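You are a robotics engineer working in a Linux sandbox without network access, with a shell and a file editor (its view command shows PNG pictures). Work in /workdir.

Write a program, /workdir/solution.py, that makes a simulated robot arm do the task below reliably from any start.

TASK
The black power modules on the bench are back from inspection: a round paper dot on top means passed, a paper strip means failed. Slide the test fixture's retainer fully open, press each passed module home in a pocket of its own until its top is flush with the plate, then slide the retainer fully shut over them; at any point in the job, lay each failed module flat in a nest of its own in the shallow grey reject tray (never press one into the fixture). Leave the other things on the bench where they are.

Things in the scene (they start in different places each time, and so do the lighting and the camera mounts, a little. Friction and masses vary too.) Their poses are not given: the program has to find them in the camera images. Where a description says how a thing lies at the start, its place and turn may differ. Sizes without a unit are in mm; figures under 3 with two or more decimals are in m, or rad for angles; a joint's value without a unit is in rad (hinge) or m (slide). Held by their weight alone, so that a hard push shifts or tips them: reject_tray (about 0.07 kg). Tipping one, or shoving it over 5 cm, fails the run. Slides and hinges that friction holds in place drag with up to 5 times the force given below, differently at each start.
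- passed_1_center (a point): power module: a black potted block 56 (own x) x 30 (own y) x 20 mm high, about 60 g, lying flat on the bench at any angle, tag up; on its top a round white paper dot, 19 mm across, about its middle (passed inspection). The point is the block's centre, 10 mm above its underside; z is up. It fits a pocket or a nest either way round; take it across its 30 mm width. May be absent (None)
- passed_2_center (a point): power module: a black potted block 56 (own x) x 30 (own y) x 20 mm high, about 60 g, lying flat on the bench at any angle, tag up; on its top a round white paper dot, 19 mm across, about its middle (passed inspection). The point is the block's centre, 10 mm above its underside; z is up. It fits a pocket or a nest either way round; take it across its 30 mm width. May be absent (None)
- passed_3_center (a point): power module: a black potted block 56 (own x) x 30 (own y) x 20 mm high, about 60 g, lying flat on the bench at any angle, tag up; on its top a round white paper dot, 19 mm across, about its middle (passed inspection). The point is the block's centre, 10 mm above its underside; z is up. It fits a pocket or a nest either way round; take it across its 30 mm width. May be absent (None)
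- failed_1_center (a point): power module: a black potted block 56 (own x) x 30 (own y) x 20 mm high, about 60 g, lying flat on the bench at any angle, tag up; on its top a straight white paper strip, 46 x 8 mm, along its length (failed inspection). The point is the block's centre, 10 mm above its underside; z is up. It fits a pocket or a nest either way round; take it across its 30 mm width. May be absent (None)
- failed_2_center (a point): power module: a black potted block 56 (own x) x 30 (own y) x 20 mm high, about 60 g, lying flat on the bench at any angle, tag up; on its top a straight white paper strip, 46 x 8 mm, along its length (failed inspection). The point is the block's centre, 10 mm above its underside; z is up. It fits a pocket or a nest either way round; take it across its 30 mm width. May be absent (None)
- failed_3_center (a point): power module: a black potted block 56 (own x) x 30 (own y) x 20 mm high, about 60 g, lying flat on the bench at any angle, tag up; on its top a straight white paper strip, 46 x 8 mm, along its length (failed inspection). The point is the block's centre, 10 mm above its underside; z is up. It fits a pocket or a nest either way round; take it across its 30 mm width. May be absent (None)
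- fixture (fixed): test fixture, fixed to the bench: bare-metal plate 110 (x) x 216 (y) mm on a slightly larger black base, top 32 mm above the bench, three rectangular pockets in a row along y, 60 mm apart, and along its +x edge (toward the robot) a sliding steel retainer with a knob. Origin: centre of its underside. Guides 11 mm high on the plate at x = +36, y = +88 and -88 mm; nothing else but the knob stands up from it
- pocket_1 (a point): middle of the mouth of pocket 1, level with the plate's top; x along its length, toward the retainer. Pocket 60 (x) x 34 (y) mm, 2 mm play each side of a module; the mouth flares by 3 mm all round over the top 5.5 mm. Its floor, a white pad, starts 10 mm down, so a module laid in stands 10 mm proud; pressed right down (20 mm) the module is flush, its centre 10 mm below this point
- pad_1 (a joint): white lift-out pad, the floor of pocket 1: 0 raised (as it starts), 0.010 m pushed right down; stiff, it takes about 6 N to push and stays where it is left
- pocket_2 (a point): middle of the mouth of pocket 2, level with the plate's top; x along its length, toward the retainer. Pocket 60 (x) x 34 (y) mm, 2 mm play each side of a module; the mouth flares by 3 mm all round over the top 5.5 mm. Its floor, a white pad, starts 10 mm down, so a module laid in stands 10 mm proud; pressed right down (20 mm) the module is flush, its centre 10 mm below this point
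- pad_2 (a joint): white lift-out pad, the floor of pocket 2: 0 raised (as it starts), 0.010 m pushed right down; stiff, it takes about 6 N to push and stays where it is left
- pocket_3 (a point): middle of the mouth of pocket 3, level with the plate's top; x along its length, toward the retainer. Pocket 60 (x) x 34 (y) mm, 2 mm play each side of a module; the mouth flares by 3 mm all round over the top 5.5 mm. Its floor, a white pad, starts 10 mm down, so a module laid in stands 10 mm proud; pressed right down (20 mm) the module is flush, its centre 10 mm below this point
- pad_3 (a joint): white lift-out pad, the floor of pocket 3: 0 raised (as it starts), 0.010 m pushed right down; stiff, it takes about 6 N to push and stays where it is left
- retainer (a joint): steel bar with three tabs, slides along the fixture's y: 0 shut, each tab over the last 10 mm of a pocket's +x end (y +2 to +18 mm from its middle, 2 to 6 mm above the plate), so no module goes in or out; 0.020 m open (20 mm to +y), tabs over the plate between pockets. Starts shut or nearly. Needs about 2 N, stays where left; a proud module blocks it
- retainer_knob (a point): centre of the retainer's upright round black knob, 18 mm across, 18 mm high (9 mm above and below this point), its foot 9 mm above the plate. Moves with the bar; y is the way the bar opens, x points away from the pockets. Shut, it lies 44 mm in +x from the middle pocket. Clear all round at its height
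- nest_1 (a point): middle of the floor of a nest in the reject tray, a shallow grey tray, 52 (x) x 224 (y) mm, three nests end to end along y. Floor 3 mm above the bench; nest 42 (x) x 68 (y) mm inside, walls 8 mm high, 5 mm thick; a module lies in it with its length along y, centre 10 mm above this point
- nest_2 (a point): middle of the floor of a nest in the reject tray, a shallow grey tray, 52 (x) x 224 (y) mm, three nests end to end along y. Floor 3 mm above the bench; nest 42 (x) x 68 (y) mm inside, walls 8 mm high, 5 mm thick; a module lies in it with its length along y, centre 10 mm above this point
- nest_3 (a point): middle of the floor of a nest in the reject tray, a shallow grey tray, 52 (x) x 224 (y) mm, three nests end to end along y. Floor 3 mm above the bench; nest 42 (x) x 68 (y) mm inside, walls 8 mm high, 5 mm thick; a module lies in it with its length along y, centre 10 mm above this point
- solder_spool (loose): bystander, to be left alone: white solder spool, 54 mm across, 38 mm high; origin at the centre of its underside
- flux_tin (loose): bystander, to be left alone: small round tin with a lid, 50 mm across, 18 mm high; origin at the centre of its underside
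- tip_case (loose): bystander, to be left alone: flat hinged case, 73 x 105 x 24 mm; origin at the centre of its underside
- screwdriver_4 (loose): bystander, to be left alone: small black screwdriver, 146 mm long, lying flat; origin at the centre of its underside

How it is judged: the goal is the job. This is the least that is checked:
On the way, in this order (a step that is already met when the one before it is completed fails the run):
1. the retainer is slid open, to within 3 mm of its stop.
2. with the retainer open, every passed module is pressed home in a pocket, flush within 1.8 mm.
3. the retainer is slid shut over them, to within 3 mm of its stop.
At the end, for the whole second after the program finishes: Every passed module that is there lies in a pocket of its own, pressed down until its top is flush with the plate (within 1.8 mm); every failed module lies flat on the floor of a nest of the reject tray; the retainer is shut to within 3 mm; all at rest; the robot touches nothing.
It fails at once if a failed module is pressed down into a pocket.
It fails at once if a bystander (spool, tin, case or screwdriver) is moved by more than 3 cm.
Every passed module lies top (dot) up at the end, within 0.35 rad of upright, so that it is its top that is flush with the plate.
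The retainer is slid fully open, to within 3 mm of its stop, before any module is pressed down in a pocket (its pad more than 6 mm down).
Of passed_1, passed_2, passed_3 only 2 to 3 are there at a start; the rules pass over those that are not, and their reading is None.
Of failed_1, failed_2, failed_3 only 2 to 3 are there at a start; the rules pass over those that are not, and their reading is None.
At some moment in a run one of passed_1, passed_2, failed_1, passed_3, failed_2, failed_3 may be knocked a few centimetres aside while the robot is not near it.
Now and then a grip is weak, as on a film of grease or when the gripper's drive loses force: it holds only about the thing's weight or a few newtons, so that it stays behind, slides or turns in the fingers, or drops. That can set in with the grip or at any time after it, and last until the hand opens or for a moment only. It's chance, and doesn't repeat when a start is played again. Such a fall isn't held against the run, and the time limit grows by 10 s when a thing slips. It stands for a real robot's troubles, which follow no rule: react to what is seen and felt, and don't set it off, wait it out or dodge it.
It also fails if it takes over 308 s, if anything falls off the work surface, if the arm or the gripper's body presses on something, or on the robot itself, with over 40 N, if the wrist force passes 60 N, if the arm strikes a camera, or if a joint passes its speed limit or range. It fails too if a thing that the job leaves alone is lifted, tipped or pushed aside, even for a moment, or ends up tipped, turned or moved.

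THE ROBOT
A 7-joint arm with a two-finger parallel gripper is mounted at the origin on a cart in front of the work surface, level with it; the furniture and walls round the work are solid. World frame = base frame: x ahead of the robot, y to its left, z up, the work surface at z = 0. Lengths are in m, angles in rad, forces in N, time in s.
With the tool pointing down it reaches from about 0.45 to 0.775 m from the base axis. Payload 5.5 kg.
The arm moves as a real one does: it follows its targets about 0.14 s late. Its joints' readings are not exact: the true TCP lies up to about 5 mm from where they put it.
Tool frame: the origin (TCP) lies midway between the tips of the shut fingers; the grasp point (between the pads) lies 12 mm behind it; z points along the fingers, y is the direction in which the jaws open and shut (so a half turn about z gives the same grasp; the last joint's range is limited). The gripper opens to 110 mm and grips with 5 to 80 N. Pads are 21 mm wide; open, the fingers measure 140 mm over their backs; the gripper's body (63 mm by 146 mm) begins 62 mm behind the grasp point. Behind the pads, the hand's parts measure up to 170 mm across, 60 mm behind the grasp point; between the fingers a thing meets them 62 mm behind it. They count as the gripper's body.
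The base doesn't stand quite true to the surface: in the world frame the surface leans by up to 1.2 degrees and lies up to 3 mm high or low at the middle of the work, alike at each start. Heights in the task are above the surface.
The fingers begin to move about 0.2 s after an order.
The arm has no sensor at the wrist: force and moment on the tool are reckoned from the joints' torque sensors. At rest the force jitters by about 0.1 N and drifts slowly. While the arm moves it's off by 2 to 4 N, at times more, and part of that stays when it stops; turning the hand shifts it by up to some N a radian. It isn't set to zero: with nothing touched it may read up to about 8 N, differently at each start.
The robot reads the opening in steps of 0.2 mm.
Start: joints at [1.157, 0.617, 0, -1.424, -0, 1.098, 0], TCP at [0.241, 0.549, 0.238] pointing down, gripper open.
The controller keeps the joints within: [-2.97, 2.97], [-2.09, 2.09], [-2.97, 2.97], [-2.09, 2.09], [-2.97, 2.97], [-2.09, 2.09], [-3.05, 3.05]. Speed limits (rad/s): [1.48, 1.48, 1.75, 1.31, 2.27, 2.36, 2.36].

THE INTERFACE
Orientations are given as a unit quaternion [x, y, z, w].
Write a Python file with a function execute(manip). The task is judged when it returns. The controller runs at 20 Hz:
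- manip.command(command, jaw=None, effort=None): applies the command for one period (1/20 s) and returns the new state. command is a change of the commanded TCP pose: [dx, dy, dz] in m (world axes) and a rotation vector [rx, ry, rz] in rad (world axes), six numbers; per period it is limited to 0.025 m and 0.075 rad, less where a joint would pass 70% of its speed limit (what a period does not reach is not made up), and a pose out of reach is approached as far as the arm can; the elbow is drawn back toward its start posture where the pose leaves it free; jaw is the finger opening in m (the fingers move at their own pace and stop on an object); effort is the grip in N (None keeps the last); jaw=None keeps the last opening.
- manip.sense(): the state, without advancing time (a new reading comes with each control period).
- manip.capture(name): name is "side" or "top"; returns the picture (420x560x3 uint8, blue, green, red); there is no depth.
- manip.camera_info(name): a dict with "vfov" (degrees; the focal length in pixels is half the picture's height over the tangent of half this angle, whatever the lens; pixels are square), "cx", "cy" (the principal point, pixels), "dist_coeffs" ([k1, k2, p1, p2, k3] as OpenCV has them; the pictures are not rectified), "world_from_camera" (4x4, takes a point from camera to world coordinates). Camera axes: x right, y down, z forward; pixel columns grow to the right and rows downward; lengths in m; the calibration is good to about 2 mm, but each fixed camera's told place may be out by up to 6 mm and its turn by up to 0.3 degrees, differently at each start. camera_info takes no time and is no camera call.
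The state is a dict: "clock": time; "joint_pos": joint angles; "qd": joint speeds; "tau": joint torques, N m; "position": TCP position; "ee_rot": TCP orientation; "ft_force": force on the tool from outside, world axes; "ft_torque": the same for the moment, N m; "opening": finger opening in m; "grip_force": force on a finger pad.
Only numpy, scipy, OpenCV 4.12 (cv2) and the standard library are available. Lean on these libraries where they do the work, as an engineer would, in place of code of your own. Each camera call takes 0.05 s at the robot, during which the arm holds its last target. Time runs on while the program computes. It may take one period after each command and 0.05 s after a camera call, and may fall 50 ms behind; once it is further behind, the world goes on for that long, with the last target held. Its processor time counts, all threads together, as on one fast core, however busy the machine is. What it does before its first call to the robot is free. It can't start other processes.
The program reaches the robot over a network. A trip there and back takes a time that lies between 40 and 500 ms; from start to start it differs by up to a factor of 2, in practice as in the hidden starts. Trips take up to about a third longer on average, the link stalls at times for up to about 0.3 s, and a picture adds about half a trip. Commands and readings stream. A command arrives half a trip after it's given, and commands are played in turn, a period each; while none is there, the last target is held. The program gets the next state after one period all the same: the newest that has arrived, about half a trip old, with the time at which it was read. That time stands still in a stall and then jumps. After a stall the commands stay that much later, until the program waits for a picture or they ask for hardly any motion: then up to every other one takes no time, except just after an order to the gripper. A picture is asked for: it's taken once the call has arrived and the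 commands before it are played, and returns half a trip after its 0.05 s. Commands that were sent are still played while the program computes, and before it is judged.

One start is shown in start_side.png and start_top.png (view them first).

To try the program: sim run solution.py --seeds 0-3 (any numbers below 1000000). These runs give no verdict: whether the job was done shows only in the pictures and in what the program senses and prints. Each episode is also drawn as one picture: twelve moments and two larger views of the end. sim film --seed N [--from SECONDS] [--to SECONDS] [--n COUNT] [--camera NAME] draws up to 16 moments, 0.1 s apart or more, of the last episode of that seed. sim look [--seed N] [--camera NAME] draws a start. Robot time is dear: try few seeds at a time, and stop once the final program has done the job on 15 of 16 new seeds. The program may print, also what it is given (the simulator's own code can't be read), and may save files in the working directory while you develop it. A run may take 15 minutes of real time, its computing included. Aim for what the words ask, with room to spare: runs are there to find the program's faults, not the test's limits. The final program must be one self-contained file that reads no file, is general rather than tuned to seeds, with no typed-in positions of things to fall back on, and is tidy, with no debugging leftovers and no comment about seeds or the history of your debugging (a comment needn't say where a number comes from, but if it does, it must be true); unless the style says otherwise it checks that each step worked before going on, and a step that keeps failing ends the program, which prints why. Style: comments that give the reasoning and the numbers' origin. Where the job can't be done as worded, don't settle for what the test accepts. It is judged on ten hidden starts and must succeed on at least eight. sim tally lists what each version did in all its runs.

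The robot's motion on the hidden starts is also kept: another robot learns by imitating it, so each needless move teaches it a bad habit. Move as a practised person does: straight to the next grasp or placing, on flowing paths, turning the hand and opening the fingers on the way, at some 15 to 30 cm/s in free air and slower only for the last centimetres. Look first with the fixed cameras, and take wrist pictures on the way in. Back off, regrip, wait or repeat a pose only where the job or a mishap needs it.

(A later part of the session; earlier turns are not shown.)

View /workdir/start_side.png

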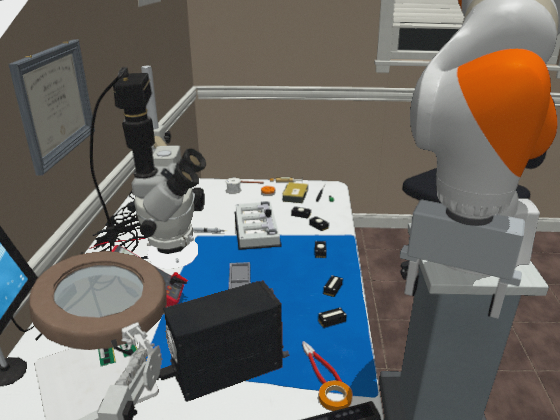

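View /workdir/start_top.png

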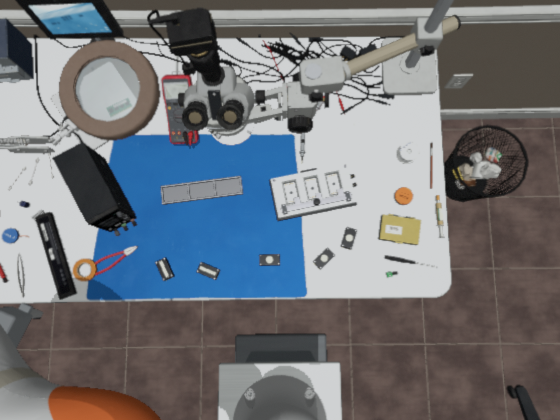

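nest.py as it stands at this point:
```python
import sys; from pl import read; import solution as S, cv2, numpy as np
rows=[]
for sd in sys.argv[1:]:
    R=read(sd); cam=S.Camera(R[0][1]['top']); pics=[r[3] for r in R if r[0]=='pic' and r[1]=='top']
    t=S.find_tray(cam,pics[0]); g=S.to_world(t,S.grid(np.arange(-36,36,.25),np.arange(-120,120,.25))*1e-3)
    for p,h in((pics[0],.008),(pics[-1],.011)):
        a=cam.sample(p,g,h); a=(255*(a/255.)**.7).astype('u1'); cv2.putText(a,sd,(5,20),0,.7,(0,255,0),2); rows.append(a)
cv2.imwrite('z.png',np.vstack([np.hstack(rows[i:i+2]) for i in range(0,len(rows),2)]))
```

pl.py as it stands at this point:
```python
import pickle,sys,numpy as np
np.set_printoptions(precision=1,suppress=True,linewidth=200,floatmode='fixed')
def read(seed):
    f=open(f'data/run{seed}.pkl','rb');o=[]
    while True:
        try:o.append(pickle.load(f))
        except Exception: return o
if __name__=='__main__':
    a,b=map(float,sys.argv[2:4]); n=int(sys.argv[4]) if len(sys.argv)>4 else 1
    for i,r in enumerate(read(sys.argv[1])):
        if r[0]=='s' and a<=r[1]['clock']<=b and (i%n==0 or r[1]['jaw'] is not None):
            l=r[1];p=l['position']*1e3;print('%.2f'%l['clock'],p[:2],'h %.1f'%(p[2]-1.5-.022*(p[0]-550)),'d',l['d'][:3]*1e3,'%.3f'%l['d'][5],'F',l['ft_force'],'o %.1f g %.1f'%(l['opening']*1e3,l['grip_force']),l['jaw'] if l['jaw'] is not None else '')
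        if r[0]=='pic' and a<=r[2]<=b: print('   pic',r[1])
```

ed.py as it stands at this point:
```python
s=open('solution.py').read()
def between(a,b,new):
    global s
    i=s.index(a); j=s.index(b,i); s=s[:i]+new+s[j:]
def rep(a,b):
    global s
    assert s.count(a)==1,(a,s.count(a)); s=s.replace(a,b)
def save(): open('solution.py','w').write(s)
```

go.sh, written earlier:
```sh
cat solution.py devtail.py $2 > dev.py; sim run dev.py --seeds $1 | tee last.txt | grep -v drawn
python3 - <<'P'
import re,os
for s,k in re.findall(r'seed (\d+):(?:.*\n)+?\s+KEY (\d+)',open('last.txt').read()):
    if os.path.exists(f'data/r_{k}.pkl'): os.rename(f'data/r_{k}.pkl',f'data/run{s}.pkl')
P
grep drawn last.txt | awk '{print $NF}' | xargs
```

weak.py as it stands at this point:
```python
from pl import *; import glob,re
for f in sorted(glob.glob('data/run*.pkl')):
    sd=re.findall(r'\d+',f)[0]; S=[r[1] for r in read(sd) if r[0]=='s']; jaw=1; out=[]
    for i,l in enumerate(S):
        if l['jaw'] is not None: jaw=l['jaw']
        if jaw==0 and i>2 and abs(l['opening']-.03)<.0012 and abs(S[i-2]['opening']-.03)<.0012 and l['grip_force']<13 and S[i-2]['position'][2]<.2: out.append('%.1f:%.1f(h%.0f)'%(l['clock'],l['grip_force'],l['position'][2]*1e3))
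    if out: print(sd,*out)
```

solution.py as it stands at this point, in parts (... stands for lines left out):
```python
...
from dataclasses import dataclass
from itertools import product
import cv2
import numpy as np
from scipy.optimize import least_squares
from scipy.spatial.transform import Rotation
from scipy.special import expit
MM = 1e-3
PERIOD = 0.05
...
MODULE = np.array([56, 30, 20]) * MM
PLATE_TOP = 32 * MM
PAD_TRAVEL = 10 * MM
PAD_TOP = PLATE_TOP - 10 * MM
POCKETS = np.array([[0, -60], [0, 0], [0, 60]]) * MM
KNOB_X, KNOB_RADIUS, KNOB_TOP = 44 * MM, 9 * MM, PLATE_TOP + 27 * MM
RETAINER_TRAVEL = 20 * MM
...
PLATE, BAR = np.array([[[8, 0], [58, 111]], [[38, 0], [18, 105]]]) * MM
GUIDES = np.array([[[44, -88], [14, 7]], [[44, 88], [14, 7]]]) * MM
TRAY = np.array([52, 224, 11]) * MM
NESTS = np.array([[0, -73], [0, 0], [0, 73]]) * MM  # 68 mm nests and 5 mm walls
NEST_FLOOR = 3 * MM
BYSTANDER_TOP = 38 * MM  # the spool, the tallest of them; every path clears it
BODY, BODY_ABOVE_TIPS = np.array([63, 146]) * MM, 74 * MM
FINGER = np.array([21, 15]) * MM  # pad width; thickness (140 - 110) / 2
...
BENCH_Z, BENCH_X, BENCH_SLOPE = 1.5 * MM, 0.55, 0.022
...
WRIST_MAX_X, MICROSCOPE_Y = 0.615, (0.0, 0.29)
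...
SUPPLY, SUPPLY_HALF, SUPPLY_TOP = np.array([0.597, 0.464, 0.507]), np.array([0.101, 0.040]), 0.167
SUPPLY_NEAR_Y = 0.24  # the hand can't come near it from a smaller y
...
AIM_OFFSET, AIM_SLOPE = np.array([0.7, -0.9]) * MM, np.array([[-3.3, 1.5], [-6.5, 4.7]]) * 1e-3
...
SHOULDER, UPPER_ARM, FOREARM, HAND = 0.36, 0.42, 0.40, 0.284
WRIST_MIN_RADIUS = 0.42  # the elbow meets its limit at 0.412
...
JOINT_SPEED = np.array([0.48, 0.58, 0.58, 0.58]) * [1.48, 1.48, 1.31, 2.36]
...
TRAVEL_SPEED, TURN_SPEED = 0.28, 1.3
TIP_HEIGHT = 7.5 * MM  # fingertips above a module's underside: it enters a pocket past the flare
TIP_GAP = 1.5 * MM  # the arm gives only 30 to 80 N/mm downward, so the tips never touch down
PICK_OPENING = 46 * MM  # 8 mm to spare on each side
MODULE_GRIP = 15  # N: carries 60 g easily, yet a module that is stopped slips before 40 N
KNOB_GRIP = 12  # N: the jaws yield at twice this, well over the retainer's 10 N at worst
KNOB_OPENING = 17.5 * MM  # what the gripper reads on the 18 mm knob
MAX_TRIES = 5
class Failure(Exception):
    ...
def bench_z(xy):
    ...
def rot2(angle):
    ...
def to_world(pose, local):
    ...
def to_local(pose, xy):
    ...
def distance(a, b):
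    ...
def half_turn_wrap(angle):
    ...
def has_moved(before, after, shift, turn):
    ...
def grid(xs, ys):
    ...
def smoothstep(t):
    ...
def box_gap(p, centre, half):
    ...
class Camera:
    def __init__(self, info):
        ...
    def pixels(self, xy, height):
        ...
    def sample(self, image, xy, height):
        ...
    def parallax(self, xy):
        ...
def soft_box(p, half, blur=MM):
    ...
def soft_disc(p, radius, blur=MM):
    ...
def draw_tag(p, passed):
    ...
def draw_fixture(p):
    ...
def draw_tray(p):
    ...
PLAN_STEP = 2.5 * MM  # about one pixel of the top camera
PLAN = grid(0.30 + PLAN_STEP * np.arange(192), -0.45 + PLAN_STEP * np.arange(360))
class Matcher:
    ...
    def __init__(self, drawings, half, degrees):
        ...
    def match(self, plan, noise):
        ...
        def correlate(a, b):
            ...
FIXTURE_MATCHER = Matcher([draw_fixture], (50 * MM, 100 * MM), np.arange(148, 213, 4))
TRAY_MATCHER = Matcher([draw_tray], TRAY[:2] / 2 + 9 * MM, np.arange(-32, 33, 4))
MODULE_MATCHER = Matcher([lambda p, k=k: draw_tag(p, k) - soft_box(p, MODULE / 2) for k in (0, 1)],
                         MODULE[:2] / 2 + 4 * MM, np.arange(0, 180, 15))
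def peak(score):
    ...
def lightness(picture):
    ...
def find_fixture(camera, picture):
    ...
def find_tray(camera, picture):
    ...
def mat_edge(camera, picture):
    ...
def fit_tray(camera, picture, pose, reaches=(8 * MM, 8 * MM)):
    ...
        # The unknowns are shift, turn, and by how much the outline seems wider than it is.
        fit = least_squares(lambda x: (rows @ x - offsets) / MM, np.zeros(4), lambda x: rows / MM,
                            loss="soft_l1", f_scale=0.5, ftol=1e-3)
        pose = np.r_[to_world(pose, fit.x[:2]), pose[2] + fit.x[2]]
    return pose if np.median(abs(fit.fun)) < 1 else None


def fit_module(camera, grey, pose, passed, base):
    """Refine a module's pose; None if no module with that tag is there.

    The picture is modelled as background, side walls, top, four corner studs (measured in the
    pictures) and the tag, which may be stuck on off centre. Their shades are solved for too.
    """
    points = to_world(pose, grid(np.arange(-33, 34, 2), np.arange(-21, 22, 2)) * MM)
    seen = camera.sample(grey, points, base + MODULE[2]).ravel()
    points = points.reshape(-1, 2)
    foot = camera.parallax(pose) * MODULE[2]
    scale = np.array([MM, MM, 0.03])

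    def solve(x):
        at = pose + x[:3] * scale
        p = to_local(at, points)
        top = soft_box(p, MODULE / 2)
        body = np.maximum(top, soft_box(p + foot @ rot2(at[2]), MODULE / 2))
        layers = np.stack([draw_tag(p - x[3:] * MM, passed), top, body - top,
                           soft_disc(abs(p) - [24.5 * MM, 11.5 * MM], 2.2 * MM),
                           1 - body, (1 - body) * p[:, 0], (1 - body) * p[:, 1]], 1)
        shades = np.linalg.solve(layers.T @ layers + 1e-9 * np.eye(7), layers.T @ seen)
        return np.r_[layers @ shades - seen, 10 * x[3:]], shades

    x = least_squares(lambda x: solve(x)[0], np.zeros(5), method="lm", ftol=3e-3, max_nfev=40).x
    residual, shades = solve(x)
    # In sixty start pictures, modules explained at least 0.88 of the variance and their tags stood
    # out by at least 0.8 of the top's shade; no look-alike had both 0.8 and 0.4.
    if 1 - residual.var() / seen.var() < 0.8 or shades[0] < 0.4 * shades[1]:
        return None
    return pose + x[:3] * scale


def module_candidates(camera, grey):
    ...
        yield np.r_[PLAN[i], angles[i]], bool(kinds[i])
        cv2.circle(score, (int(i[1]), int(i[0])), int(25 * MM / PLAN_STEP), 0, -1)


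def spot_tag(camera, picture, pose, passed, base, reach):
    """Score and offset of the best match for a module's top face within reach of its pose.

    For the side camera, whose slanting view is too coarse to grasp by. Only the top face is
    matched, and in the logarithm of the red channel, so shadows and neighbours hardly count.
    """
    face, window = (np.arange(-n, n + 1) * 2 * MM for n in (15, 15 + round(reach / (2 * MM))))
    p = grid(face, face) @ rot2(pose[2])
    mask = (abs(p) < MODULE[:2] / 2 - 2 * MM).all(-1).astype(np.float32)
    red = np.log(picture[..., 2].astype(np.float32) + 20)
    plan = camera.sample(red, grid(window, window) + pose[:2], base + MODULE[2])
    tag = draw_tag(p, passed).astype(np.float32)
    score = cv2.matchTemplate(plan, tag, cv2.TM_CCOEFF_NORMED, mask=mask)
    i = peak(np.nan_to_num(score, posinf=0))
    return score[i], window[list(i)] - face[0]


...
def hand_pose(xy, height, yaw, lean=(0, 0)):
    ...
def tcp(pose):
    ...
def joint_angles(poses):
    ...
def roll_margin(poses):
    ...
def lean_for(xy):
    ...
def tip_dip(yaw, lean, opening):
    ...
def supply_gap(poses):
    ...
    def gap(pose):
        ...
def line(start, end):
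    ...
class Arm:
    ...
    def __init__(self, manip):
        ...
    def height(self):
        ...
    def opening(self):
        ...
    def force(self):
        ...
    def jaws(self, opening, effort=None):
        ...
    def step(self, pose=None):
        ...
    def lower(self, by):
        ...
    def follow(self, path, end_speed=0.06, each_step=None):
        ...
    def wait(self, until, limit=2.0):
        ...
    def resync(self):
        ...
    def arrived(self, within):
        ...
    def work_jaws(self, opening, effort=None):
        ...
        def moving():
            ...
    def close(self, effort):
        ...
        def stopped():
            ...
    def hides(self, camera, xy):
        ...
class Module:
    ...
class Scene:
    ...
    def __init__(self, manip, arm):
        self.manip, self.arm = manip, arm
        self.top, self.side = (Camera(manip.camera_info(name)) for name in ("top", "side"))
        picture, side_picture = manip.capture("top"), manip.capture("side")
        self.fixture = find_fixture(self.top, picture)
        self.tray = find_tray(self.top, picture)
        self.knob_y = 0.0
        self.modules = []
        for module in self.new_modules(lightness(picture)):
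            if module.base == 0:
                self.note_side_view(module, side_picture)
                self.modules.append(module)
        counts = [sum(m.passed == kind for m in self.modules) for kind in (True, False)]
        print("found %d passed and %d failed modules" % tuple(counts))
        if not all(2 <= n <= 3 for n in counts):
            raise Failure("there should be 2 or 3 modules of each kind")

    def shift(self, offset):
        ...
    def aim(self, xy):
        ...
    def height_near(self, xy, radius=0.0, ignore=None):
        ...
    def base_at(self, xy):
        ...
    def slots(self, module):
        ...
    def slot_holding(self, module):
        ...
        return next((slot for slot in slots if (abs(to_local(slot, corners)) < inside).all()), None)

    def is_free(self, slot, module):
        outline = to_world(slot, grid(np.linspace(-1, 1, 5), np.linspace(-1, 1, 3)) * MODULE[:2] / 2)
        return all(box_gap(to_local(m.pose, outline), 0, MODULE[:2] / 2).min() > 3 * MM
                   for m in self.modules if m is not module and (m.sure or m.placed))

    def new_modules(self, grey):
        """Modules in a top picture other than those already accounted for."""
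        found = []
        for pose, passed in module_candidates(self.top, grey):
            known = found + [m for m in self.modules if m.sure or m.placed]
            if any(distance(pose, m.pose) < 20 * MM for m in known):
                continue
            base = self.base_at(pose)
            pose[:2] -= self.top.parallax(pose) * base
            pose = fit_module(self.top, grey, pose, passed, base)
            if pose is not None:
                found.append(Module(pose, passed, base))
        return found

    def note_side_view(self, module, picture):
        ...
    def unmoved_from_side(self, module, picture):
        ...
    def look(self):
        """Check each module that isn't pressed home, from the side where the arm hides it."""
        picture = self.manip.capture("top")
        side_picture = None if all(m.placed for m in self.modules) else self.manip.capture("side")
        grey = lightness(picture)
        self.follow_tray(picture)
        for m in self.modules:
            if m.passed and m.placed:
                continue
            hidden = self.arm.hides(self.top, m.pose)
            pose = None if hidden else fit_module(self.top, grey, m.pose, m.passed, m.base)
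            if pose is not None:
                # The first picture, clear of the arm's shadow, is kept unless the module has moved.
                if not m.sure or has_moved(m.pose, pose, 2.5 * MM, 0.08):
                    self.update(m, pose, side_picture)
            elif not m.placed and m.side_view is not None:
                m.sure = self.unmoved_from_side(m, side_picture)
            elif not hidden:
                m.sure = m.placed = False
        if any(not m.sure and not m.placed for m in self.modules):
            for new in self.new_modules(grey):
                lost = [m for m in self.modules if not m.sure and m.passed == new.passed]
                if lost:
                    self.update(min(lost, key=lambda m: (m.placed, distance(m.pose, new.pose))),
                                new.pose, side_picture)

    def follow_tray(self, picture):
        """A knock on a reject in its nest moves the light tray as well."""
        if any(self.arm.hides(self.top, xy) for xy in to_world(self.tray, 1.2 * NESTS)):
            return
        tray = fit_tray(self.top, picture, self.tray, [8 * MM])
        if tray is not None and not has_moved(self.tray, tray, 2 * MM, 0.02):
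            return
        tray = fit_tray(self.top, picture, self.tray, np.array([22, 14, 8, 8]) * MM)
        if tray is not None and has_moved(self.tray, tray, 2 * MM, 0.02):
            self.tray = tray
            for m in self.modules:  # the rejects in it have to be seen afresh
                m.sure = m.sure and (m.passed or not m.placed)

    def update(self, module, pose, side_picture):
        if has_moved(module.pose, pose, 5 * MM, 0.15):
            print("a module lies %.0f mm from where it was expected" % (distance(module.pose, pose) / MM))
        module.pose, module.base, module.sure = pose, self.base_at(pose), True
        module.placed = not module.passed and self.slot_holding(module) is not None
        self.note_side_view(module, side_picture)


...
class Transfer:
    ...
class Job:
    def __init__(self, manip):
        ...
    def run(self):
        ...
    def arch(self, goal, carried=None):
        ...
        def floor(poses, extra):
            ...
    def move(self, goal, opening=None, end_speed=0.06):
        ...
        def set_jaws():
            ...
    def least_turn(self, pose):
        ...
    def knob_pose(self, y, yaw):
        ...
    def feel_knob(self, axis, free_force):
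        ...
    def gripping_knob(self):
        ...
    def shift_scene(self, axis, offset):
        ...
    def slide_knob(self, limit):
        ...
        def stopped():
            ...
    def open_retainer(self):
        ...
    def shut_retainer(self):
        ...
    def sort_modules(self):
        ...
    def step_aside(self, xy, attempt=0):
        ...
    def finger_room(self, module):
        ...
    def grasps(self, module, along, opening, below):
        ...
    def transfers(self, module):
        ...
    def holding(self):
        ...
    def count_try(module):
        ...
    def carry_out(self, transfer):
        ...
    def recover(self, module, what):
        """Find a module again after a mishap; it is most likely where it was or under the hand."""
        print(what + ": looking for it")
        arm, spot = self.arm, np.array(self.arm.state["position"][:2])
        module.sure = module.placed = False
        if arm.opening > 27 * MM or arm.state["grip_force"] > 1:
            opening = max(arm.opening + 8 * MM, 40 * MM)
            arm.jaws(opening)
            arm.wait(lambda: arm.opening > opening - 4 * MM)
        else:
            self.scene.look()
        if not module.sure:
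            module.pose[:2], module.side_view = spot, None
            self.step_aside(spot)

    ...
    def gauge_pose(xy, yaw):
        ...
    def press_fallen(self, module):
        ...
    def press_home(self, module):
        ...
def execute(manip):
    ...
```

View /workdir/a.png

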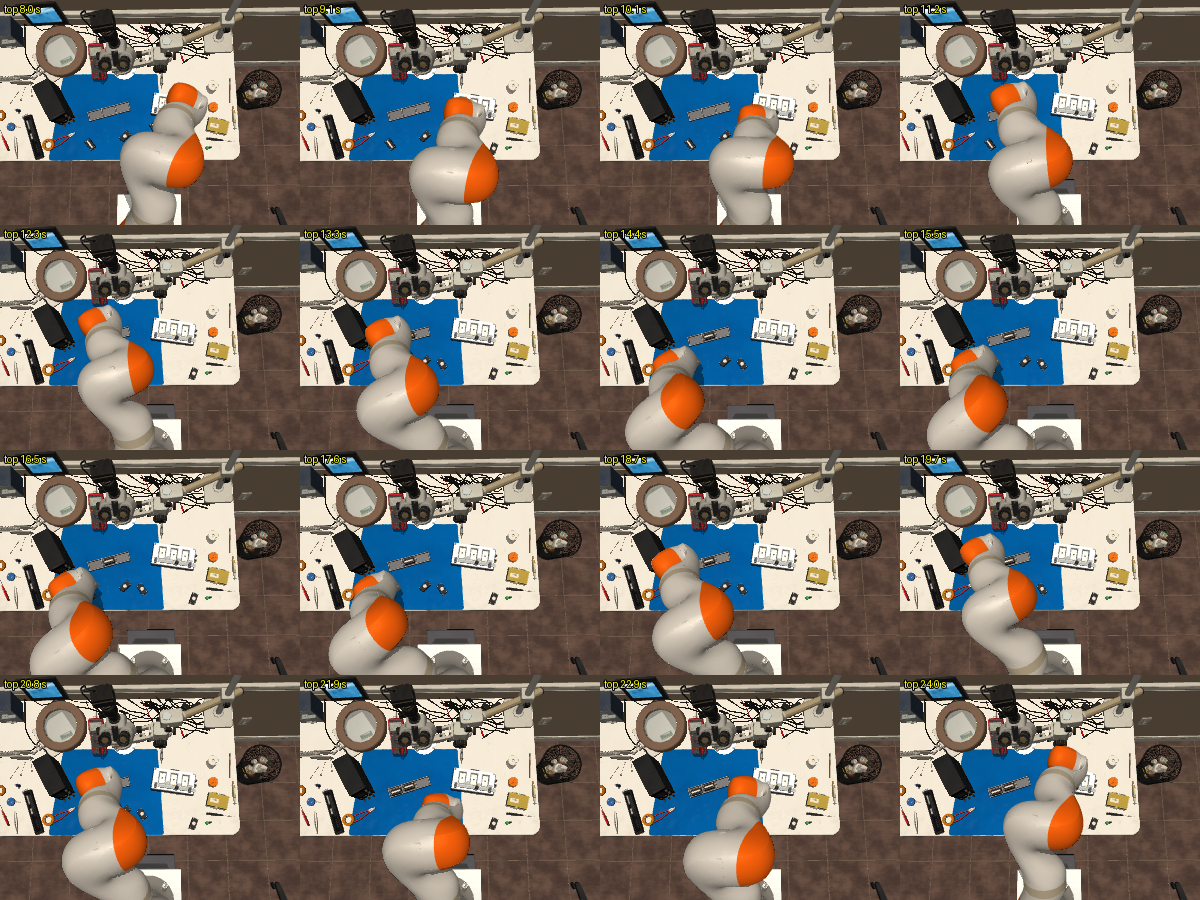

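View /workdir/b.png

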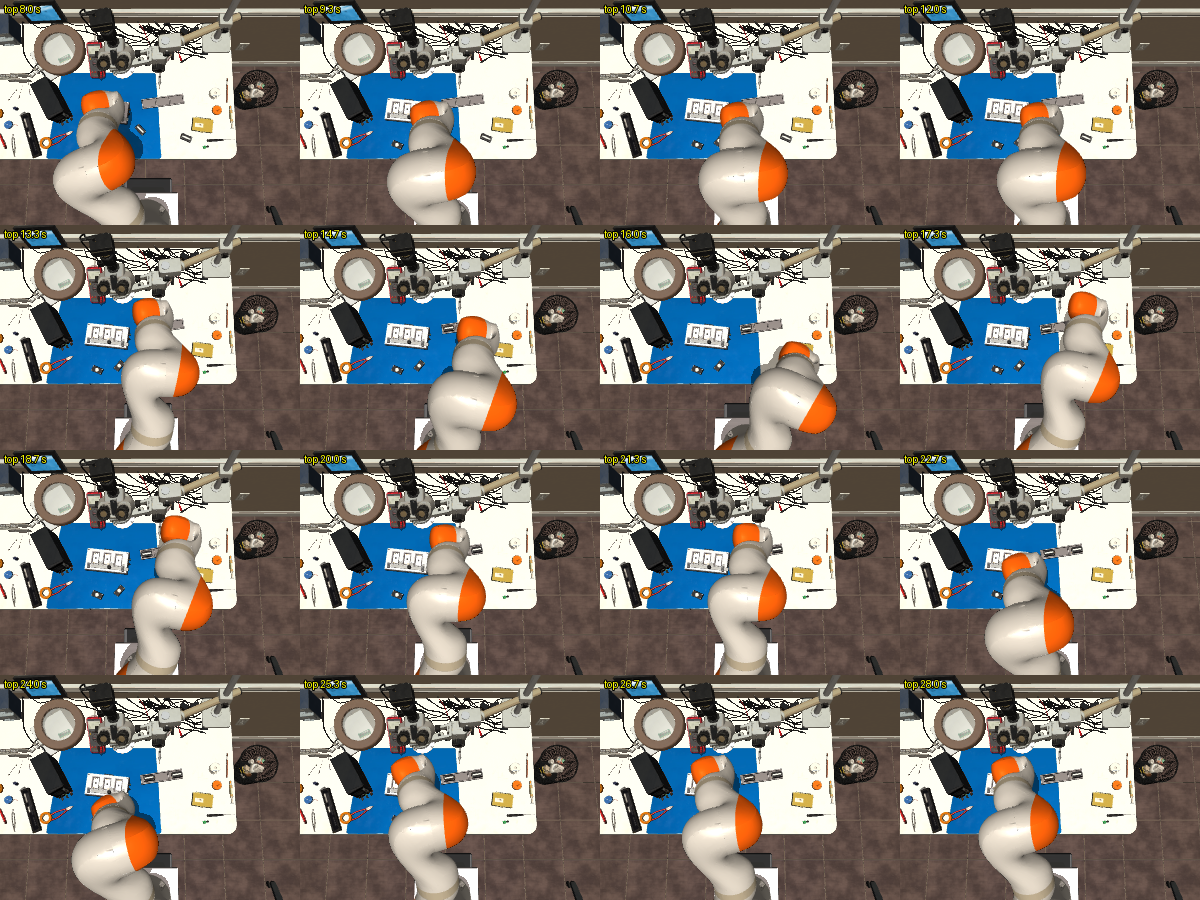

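```bash
cd /workdir && cp $(sim film --seed 224 --from 14.5 --to 21 --n 16 --camera side | awk '{print $NF}') a.png; cp $(sim film --seed 224 --from 20 --to 50.4 --n 16 --camera top | awk '{print $NF}') b.png; bash go.sh 224-225
```

View /workdir/a.png

View /workdir/b.png

```text
seed 224: ran (47.1 s, 0.25 s of it while the program computed)
  peaks (forces smoothed over 0.04 s; joint_speed as a share of its limit): {'wrist_N': 29.48, 'joint_speed': 0.57}
  printed:
    KEY 300463
    0.0 found 3 passed and 2 failed modules
    7.8 retainer open; the camera was off by -6.4, 4.2 mm
    8.2   -> F pick [ 0.483 -0.032  0.008  3.604  0.     0.   ] place [0.574 0.206 0.014 4.971 0.    0.   ] open 46
    12.0   -> F pick [0.402 0.3   0.008 3.808 0.    0.   ] place [0.556 0.277 0.014 4.971 0.    0.   ] open 46
    16.6   -> P pick [0.427 0.033 0.008 3.755 0.    0.   ] place [ 0.611 -0.073  0.034  2.984  0.     0.   ] open 46
    23.5 pressed home: -0.3 mm from flush at 19 N
    23.5      upd F placed [ 0.3 -1.2] 3.0 deg
    23.5      unsure [array([0.555, 0.276])]
    23.5   -> P pick [ 0.377 -0.229  0.008  2.774  0.     0.   ] place [ 0.593 -0.192  0.034  2.984  0.     0.   ] open 46
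    30.5 pressed home: -0.1 mm from flush at 18 N
    30.5      upd F placed [-0.9 -0.4] 0.1 deg
    30.5      TRAY moved [-2.4 -1.3 46. ]
    30.5      unsure [array([0.555, 0.276])]
    30.5   -> P pick [0.442 0.12  0.008 2.334 0.    0.   ] place [ 0.602 -0.132  0.034  2.984  0.     0.   ] open 46
    37.9 pressed home: -0.1 mm from flush at 18 N
    37.9      unsure [array([0.575, 0.205]), array([0.555, 0.276])]
    37.9      ASIDE (array([0.57490818, 0.2053076 , 1.88411701]), 0)
    39.5      unsure [array([0.575, 0.205]), array([0.555, 0.276])]
    39.5      ASIDE (array([0.57490818, 0.2053076 , 1.88411701]), 1)
    41.4      unsure [array([0.575, 0.205]), array([0.555, 0.276])]
    41.4      ASIDE (array([0.57490818, 0.2053076 , 1.88411701]), 2)
    45.5      unsure [array([0.575, 0.205]), array([0.555, 0.276])]
    45.5 stopped: a module can't be found tag up
seed 225: ran (51.5 s, 0.11 s of it while the program computed)
  peaks (forces smoothed over 0.04 s; joint_speed as a share of its limit): {'wrist_N': 28.77, 'joint_speed': 0.57}
  printed:
    KEY 302400
    0.0 found 2 passed and 2 failed modules
    7.6 retainer open; the camera was off by -0.8, 3.2 mm
    8.2   -> F pick [0.468 0.03  0.008 3.906 0.    0.   ] place [ 0.609 -0.016  0.014  4.835  0.     0.   ] open 46
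    12.0   -> F pick [ 0.425 -0.206  0.008  4.288  0.     0.   ] place [ 0.627 -0.162  0.014  4.835  0.     0.   ] open 46
    16.4 the reject touched down too soon: it will be laid again
    16.4      upd F placed [12.9  4.1] 1.7 deg
    16.4 a module lies 14 mm from where it was expected
    16.4   -> F pick [ 0.604 -0.004  0.012  4.865  0.     0.   ] place [ 0.609 -0.016  0.014  4.835  0.     0.   ] open 46
    19.6 the reject touched down too soon: it will be laid again
    19.6   -> P pick [0.412 0.139 0.008 5.577 0.    0.   ] place [0.568 0.144 0.034 6.169 0.    0.   ] open 46
    26.2 pressed home: -0.1 mm from flush at 19 N
    26.2      upd F placed [-1. -1.] 1.2 deg
    26.2      upd F placed [-1.3  1.6] 1.2 deg
    26.2      TRAY moved [-1.3  6.7 16.9]
    26.2   -> F pick [ 0.61  -0.017  0.012  4.856  0.     0.   ] place [ 0.607 -0.009  0.014  4.852  0.     0.   ] open 46
    29.8   -> F pick [ 0.625 -0.163  0.012  4.856  0.     0.   ] place [ 0.627 -0.155  0.014  4.852  0.     0.   ] open 46
    32.1 the module slipped out: looking for it
    32.1      unsure [array([ 0.626, -0.16 ])]
    32.1      ASIDE (array([ 0.62515365, -0.16321644]),)
    34.1      upd F placed [-0.3  0.4] -1.6 deg
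    34.1      upd F loose [2.7 1.1] 1.4 deg
    34.1   -> F pick [ 0.624 -0.164  0.012  4.881  0.     0.   ] place [ 0.627 -0.155  0.014  4.852  0.     0.   ] open 46
    38.1   -> P pick [0.392 0.253 0.008 4.302 0.    0.   ] place [0.575 0.204 0.034 3.027 0.    0.   ] open 46
    46.3 pressed home: -0.3 mm from flush at 19 N
    46.3      upd F placed [-1.8  1.1] -2.3 deg
    49.5 retainer shut, -0.8 mm from where its stop should be
    50.0 job done
2 run
/workdir/pics/film_77_224.png /workdir/pics/film_77_225.png
```

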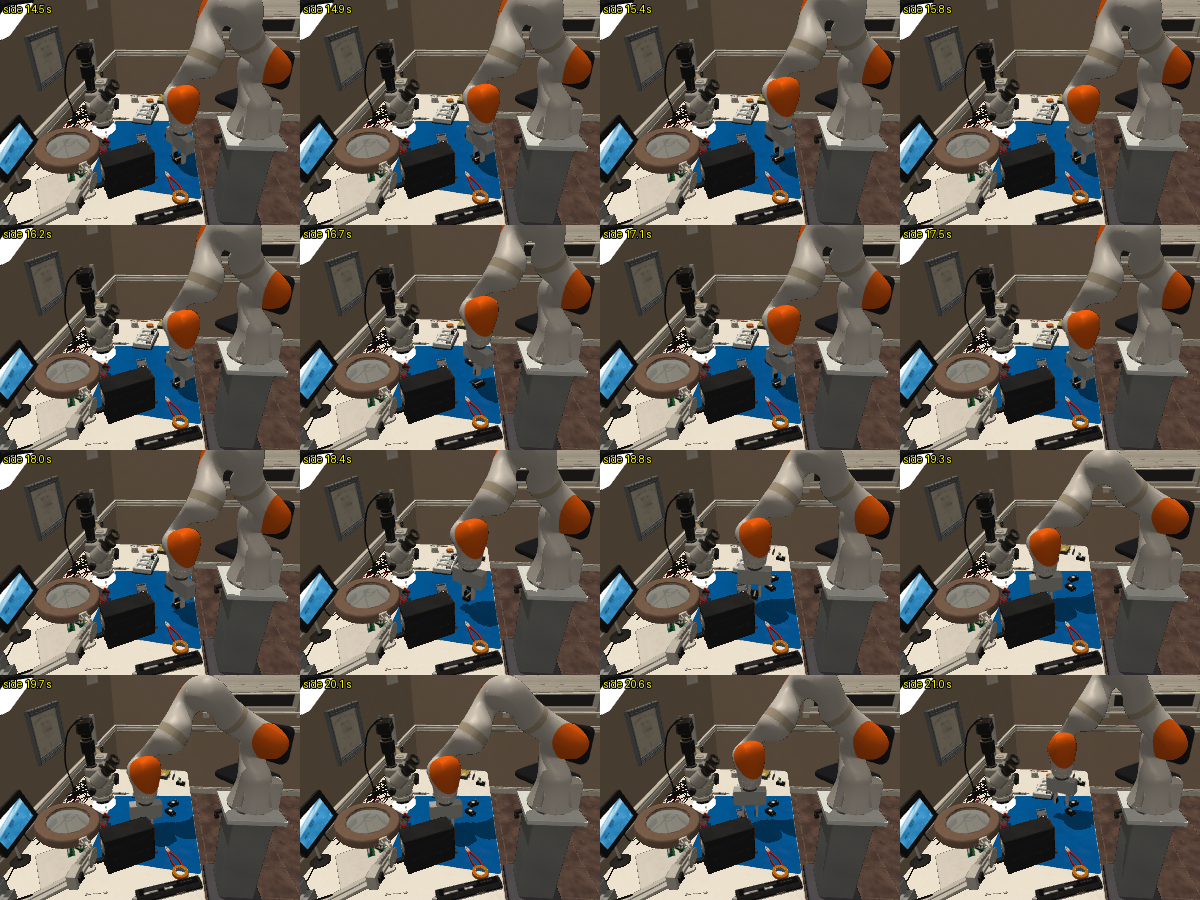

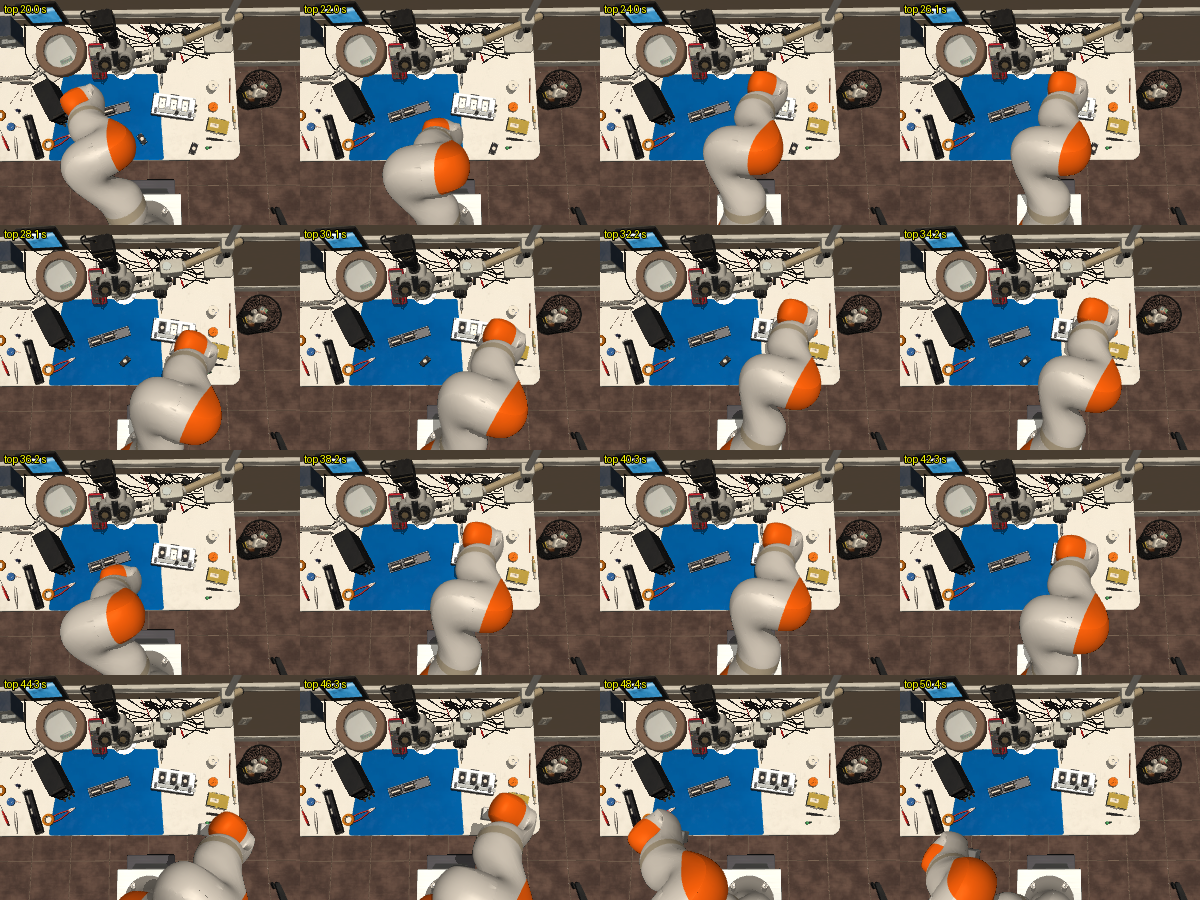

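```bash
cd /workdir && python3 nest.py 224 225; cat > mq.py <<'P'
import sys,glob,re,numpy as np,cv2; from pl import read; from scipy.spatial.transform import Rotation as Ro
src=open('solution.py').read().replace("    if 1 - residual.var()","    Q.append((1-residual.var()/seen.var(),shades[0]/shades[1],residual.std(),shades[0],shades[1],shades[4],np.hypot(*x[:2]),np.hypot(*x[3:])))\n    if 1 - residual.var()")
import types; S=types.ModuleType('S'); sys.modules['S']=S; S.Q=[]; exec(src,S.__dict__); np.set_printoptions(precision=2,suppress=True,linewidth=200)
N=[];E=[];W=[]
for f in sorted(glob.glob('data/run*.pkl')):
    sd=re.findall(r'\d+',f)[0]; R=read(sd); cam=S.Camera(R[0][1]['top']); tray=None; o=[]
    for r in R:
        if r[0]=='s': st=r[1]
        if r[0]=='pic' and r[1]=='top':
            g=S.lightness(r[3])
            if tray is None:
                tray=S.find_tray(cam,r[3]); continue
            a=S.Arm.__new__(S.Arm); a.state=st; a.position=st['position']; a.rotation=Ro.from_quat(st['ee_rot'])
            for xy in S.to_world(tray,S.NESTS):
                if a.hides(cam,xy): continue
                p=np.r_[xy,tray[2]+np.pi/2]; S.fit_module(cam,g,p,False,.003); q=S.Q[-1]
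                v=cam.sample(g,S.to_world(p,S.grid(np.arange(-15,16,3),np.arange(-12,13))*1e-3),.023).mean(0)
                if v.max()>1.6*v.min() and 3<v.argmax()<21: N.append(q); o.append(q[0])
                else: E.append(q+(int(sd),))
    if o and min(o)<.88: print(sd,np.array(o))
N,E=np.array(N),np.array(E); print('nested',len(N),'min',N.min(0),'max',N.max(0)); print('empty',len(E)); print(E[E[:,1]>.25])
P
python3 mq.py
```

View /workdir/z.png

```text
0 [0.91 0.93 0.93 0.86 0.93 0.93 0.90 0.93 0.93 0.91]
14 [0.94 0.92 0.92 0.89 0.92 0.91 0.91 0.76 0.93 0.76 0.76]
2 [0.90 0.88 0.86 0.88 0.91 0.89 0.86 0.91 0.91 0.88 0.91 0.91 0.88]
201 [0.90 0.90 0.93 0.87]
205 [0.95 0.61 0.95 0.60 0.95 0.58 0.95 0.60]
215 [0.86 0.90 0.89 0.90 0.90 0.86 0.90 0.90 0.86]
224 [0.84 0.84 0.84 0.84 0.84 0.84]
225 [0.87 0.87 0.92 0.89 0.89 0.87 0.89 0.87 0.89]
7 [0.91 0.69 0.90 0.69 0.90]
9 [0.87 0.87 0.88 0.87 0.87 0.88 0.87 0.87 0.88]
nested 235 min [   0.58   -0.91    3.70 -148.59   28.38   73.87    0.17    0.06] max [  0.97   4.46  32.07 192.72 168.78 164.10  13.50   5.43]
empty 247
[[  0.67   0.28  30.17  29.21 104.01 146.08   3.39   3.93   7.00]]
```

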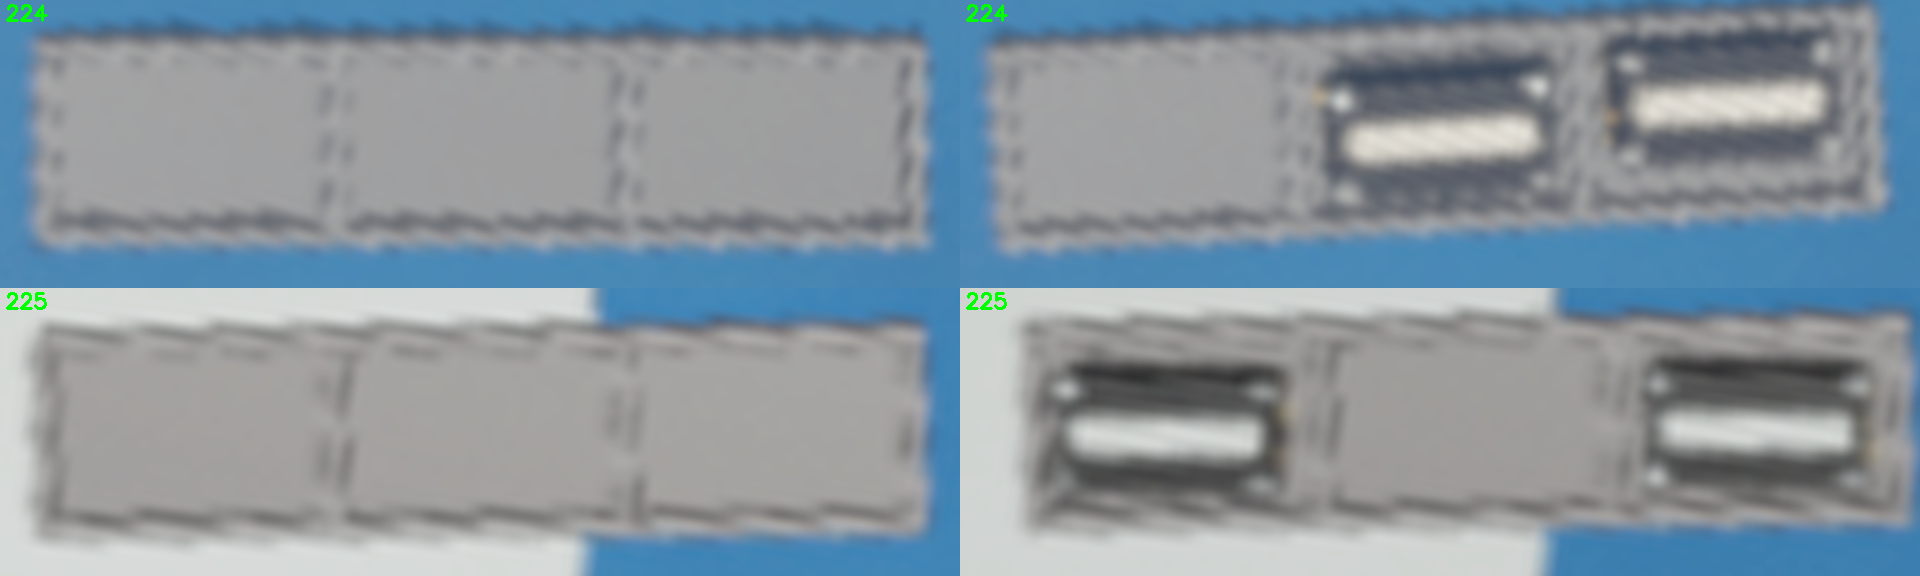

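```bash
cd /workdir && cat > mq2.py <<'P'
import sys,glob,re,numpy as np,cv2,time; from pl import read; from scipy.spatial.transform import Rotation as Ro
src=open('solution.py').read().replace("    if 1 - residual.var()","    Q.append((1-residual.var()/seen.var(),shades[0]/shades[1],np.hypot(*x[:2]),*(to_local(pose,pose[:2]+x[:2]*MM)*1e3)))\n    if 1 - residual.var()")
import types; S=types.ModuleType('S'); sys.modules['S']=S; S.Q=[]; exec(src,S.__dict__); np.set_printoptions(precision=2,suppress=True,linewidth=200)
N=[];E=[];T=[]
for f in sorted(glob.glob('data/run*.pkl')):
    sd=re.findall(r'\d+',f)[0]; R=read(sd); cam=S.Camera(R[0][1]['top']); tray=None
    for r in R:
        if r[0]=='s': st=r[1]
        if r[0]=='pic' and r[1]=='top':
            g=S.lightness(r[3])
            if tray is None: tray=S.find_tray(cam,r[3]); continue
            a=S.Arm.__new__(S.Arm); a.state=st; a.position=st['position']; a.rotation=Ro.from_quat(st['ee_rot'])
            for xy in S.to_world(tray,S.NESTS):
                if a.hides(cam,xy): continue
                p=np.r_[xy,tray[2]+np.pi/2]; t0=time.process_time(); sc,off=S.spot_tag(cam,r[3],p,False,.003,.02); T.append(time.process_time()-t0); p[:2]+=off
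                S.fit_module(cam,g,p,False,.003); S.fit_module(cam,r[3].max(2).astype('f4'),p,False,.003); S.fit_module(cam,r[3][...,2].astype('f4'),p,False,.003)
                (N if sc>.6 else E).append((int(sd),r[2],sc,np.hypot(*off)*1e3)+S.Q[-3][:3]+S.Q[-2][:3]+S.Q[-1][:3])
N,E=np.array(N),np.array(E); print(np.mean(T),len(N),len(E)); print('min',N.min(0),'\nmean',N.mean(0),'\nmax',N.max(0)); print(N[(N[:,4]<.85)|(N[:,2]<.75)]); print('empty',E.max(0)); print(E[(E[:,5]>.35)&(E[:,4]>.5)])
P
python3 mq2.py
```

```text
0.008895675261410742 247 235
min [ 0.00 12.12  0.75  0.00  0.84  1.08  0.19  0.85  1.10  0.19  0.73  1.12  0.19] 
mean [66.21 34.34  0.91  3.52  0.92  2.63  1.17  0.92  2.69  1.16  0.92  2.80  1.16] 
max [225.00  65.73   0.95  17.09   0.97   4.87   3.42   0.97   4.98   3.46   0.97   5.20   3.49]
[[  0.00  28.71   0.83   4.47   0.84   4.17   1.21   0.85   4.21   1.25   0.85   4.29   1.28]
 [ 14.00  30.31   0.75   4.00   0.94   3.47   1.57   0.94   3.52   1.57   0.94   3.62   1.58]
 [215.00  20.35   0.89   2.83   0.85   1.95   2.76   0.85   1.95   2.76   0.85   1.95   2.76]]
empty [225.00  65.73   0.54  28.28   0.99   0.48  14.88   0.97   0.45  17.44   0.99   3.89  14.83]
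[[23.00 37.41  0.52 10.77  0.91  0.45  6.93  0.84  0.45  6.28  0.73  0.44  9.24]]
```

```bash
cd /workdir && python3 - <<'P'
from ed import *
rep("def fit_module(camera, grey, pose, passed, base):","def fit_module(camera, grey, pose, passed, base, explained=0.8):")
rep("if 1 - residual.var() / seen.var() < 0.8 or","if 1 - residual.var() / seen.var() < explained or")
rep("""    For the side camera, whose slanting view is too coarse to grasp by. Only the top face is
    matched, and in the logarithm of the red channel, so shadows and neighbours hardly count.
""","""    Too coarse to grasp by, but only the top face is matched, and in the logarithm of the red
    channel, so shadows and surroundings hardly count.
""")
rep("        self.knob_y = 0.0\n        self.modules = []\n","        self.tray_in_view, self.knob_y, self.modules = True, 0.0, []\n")
rep('''    def new_modules(self, grey):''','''    def is_taken(self, pose, other_than=None):
        """Whether a sighting at this pose is of a module that is accounted for."""
        return any(distance(pose, m.pose) < 20 * MM
                   for m in self.modules if m is not other_than and (m.sure or m.placed))

    def track(self, module, picture, grey):
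        """A module's pose in a top picture if it is still about where it was, or else None."""
        start, explained = module.pose, 0.8
        if module.base == NEST_FLOOR:
            # A dark tray hardly shows a module's outline, so its tag is looked for first. In
            # some 480 views a full nest scored at least 0.75 and an empty one at most 0.54.
            score, offset = spot_tag(self.top, picture, start, module.passed, module.base, 20 * MM)
            if score > 0.65:
                start, explained = start + np.r_[offset, 0], 0.7
        pose = fit_module(self.top, grey, start, module.passed, module.base, explained)
        return None if pose is None or self.is_taken(pose, module) else pose

    def new_modules(self, grey):''')
rep("""            known = found + [m for m in self.modules if m.sure or m.placed]
            if any(distance(pose, m.pose) < 20 * MM for m in known):
""","""            if self.is_taken(pose) or any(distance(pose, m.pose) < 20 * MM for m in found):
""")
rep("pose = None if hidden else fit_module(self.top, grey, m.pose, m.passed, m.base)","pose = None if hidden else self.track(m, picture, grey)")
rep("""        if any(self.arm.hides(self.top, xy) for xy in to_world(self.tray, 1.2 * NESTS)):
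            return
""","""        self.tray_in_view = not any(self.arm.hides(self.top, xy) for xy in to_world(self.tray, 1.2 * NESTS))
        if not self.tray_in_view:
            return
""")
rep("""        self.note_side_view(module, side_picture)


# ====""","""        if not (module.passed or module.placed or self.tray_in_view) and module.base == NEST_FLOOR:
            module.sure, module.placed = False, True  # the tray may have moved too: judge it later
        self.note_side_view(module, side_picture)


# ====""")
rep("""            module.pose[:2], module.side_view = spot, None
""","""            module.pose, module.side_view = np.r_[spot, arm.pose[3]], None
            module.base = self.scene.base_at(spot)
""")
save()
P
awk 'length>110{print FNR}' solution.py; sed -n '/    def look/,/^# ====/p;/    def recover/,/staticmethod/p' solution.py; bash go.sh 224-225
```

```text
    def look(self):
        """Check each module that isn't pressed home, from the side where the arm hides it."""
        picture = self.manip.capture("top")
        side_picture = None if all(m.placed for m in self.modules) else self.manip.capture("side")
        grey = lightness(picture)
        self.follow_tray(picture)
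        for m in self.modules:
            if m.passed and m.placed:
                continue
            hidden = self.arm.hides(self.top, m.pose)
            pose = None if hidden else self.track(m, picture, grey)
            if pose is not None:
                # The first picture, clear of the arm's shadow, is kept unless the module has moved.
                if not m.sure or has_moved(m.pose, pose, 2.5 * MM, 0.08):
                    self.update(m, pose, side_picture)
            elif not m.placed and m.side_view is not None:
                m.sure = self.unmoved_from_side(m, side_picture)
            elif not hidden:
                m.sure = m.placed = False
        if any(not m.sure and not m.placed for m in self.modules):
            for new in self.new_modules(grey):
                lost = [m for m in self.modules if not m.sure and m.passed == new.passed]
                if lost:
                    self.update(min(lost, key=lambda m: (m.placed, distance(m.pose, new.pose))),
                                new.pose, side_picture)

    def follow_tray(self, picture):
        """A knock on a reject in its nest moves the light tray as well."""
        self.tray_in_view = not any(self.arm.hides(self.top, xy) for xy in to_world(self.tray, 1.2 * NESTS))
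        if not self.tray_in_view:
            return
        tray = fit_tray(self.top, picture, self.tray, [8 * MM])
        if tray is not None and not has_moved(self.tray, tray, 2 * MM, 0.02):
            return
        tray = fit_tray(self.top, picture, self.tray, np.array([22, 14, 8, 8]) * MM)
        if tray is not None and has_moved(self.tray, tray, 2 * MM, 0.02):
            self.tray = tray
            for m in self.modules:  # the rejects in it have to be seen afresh
                m.sure = m.sure and (m.passed or not m.placed)

    def update(self, module, pose, side_picture):
        if has_moved(module.pose, pose, 5 * MM, 0.15):
            print("a module lies %.0f mm from where it was expected" % (distance(module.pose, pose) / MM))
        module.pose, module.base, module.sure = pose, self.base_at(pose), True
        module.placed = not module.passed and self.slot_holding(module) is not None
        if not (module.passed or module.placed or self.tray_in_view) and module.base == NEST_FLOOR:
            module.sure, module.placed = False, True  # the tray may have moved too: judge it later
        self.note_side_view(module, side_picture)


# ============================================= Job ==============================================
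    def recover(self, module, what):
        """Find a module again after a mishap; it is most likely where it was or under the hand."""
        print(what + ": looking for it")
        arm, spot = self.arm, np.array(self.arm.state["position"][:2])
        module.sure = module.placed = False
        if arm.opening > 27 * MM or arm.state["grip_force"] > 1:
            opening = max(arm.opening + 8 * MM, 40 * MM)
            arm.jaws(opening)
            arm.wait(lambda: arm.opening > opening - 4 * MM)
        else:
            self.scene.look()
        if not module.sure:
            module.pose, module.side_view = np.r_[spot, arm.pose[3]], None
            module.base = self.scene.base_at(spot)
            self.step_aside(spot)

    @staticmethod
seed 224: ran (43.07 s, 0.15 s of it while the program computed)
  peaks (forces smoothed over 0.04 s; joint_speed as a share of its limit): {'wrist_N': 29.47, 'joint_speed': 0.57}
  printed:
    KEY 300463
    0.0 found 3 passed and 2 failed modules
    8.0 retainer open; the camera was off by -6.4, 4.2 mm
    8.4   -> F pick [ 0.483 -0.032  0.008  3.604  0.     0.   ] place [0.574 0.206 0.014 4.971 0.    0.   ] open 46
    12.2   -> F pick [0.402 0.3   0.008 3.808 0.    0.   ] place [0.556 0.277 0.014 4.971 0.    0.   ] open 46
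    16.8   -> P pick [0.427 0.033 0.008 3.755 0.    0.   ] place [ 0.611 -0.073  0.034  2.984  0.     0.   ] open 46
    23.5 pressed home: -0.3 mm from flush at 17 N
    23.5      upd F placed [-0.6  3.9] 3.7 deg
    23.5      upd F placed [-3.  12.5] 2.5 deg
    23.5 a module lies 13 mm from where it was expected
    23.5   -> P pick [ 0.377 -0.229  0.008  2.774  0.     0.   ] place [ 0.593 -0.192  0.034  2.984  0.     0.   ] open 46
    30.3 pressed home: -0.1 mm from flush at 18 N
    30.3      upd F placed [-0.1  0. ] 0.0 deg
    30.3      upd F placed [-0.  0.] 0.0 deg
    30.3      TRAY moved [-2.5 -1.3 45.7]
    30.3   -> P pick [0.442 0.12  0.008 2.334 0.    0.   ] place [ 0.602 -0.132  0.034  2.984  0.     0.   ] open 46
    38.0 pressed home: -0.1 mm from flush at 18 N
    41.2 retainer shut, -0.6 mm from where its stop should be
    41.6 job done
seed 225: ran (43.44 s, 0.15 s of it while the program computed)
  peaks (forces smoothed over 0.04 s; joint_speed as a share of its limit): {'wrist_N': 28.92, 'joint_speed': 0.57}
  printed:
    KEY 302400
    0.0 found 2 passed and 2 failed modules
    7.6 retainer open; the camera was off by -0.8, 3.3 mm
    8.1   -> F pick [0.468 0.03  0.008 3.906 0.    0.   ] place [ 0.609 -0.016  0.014  4.835  0.     0.   ] open 46
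    11.9   -> F pick [ 0.425 -0.206  0.008  4.288  0.     0.   ] place [ 0.627 -0.162  0.014  4.835  0.     0.   ] open 46
    16.3 the reject touched down too soon: it will be laid again
    16.3      upd F placed [13.4  4.3] 1.6 deg
    16.3 a module lies 14 mm from where it was expected
    16.3   -> P pick [0.412 0.139 0.008 5.577 0.    0.   ] place [0.568 0.144 0.034 6.169 0.    0.   ] open 46
    23.6 pressed home: -0.1 mm from flush at 18 N
    23.6      upd F placed [0.1 0. ] 0.0 deg
    23.6      upd F placed [-0.6  1.5] 1.1 deg
    23.6      TRAY moved [-1.3  8.1 17.6]
    23.6   -> F pick [ 0.603 -0.003  0.012  4.864  0.     0.   ] place [ 0.607 -0.008  0.014  4.853  0.     0.   ] open 46
    27.2   -> F pick [ 0.625 -0.163  0.012  4.854  0.     0.   ] place [ 0.627 -0.154  0.014  4.853  0.     0.   ] open 46
    30.3   -> P pick [0.392 0.253 0.008 4.302 0.    0.   ] place [0.575 0.204 0.034 3.027 0.    0.   ] open 46
    38.3 pressed home: -0.2 mm from flush at 18 N
    38.3      upd F placed [-0.6  0.8] -0.4 deg
    38.3      upd F placed [-2.2  2.2] 0.7 deg
    41.5 retainer shut, -0.8 mm from where its stop should be
    42.0 job done
2 run
/workdir/pics/film_79_224.png /workdir/pics/film_79_225.png
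```

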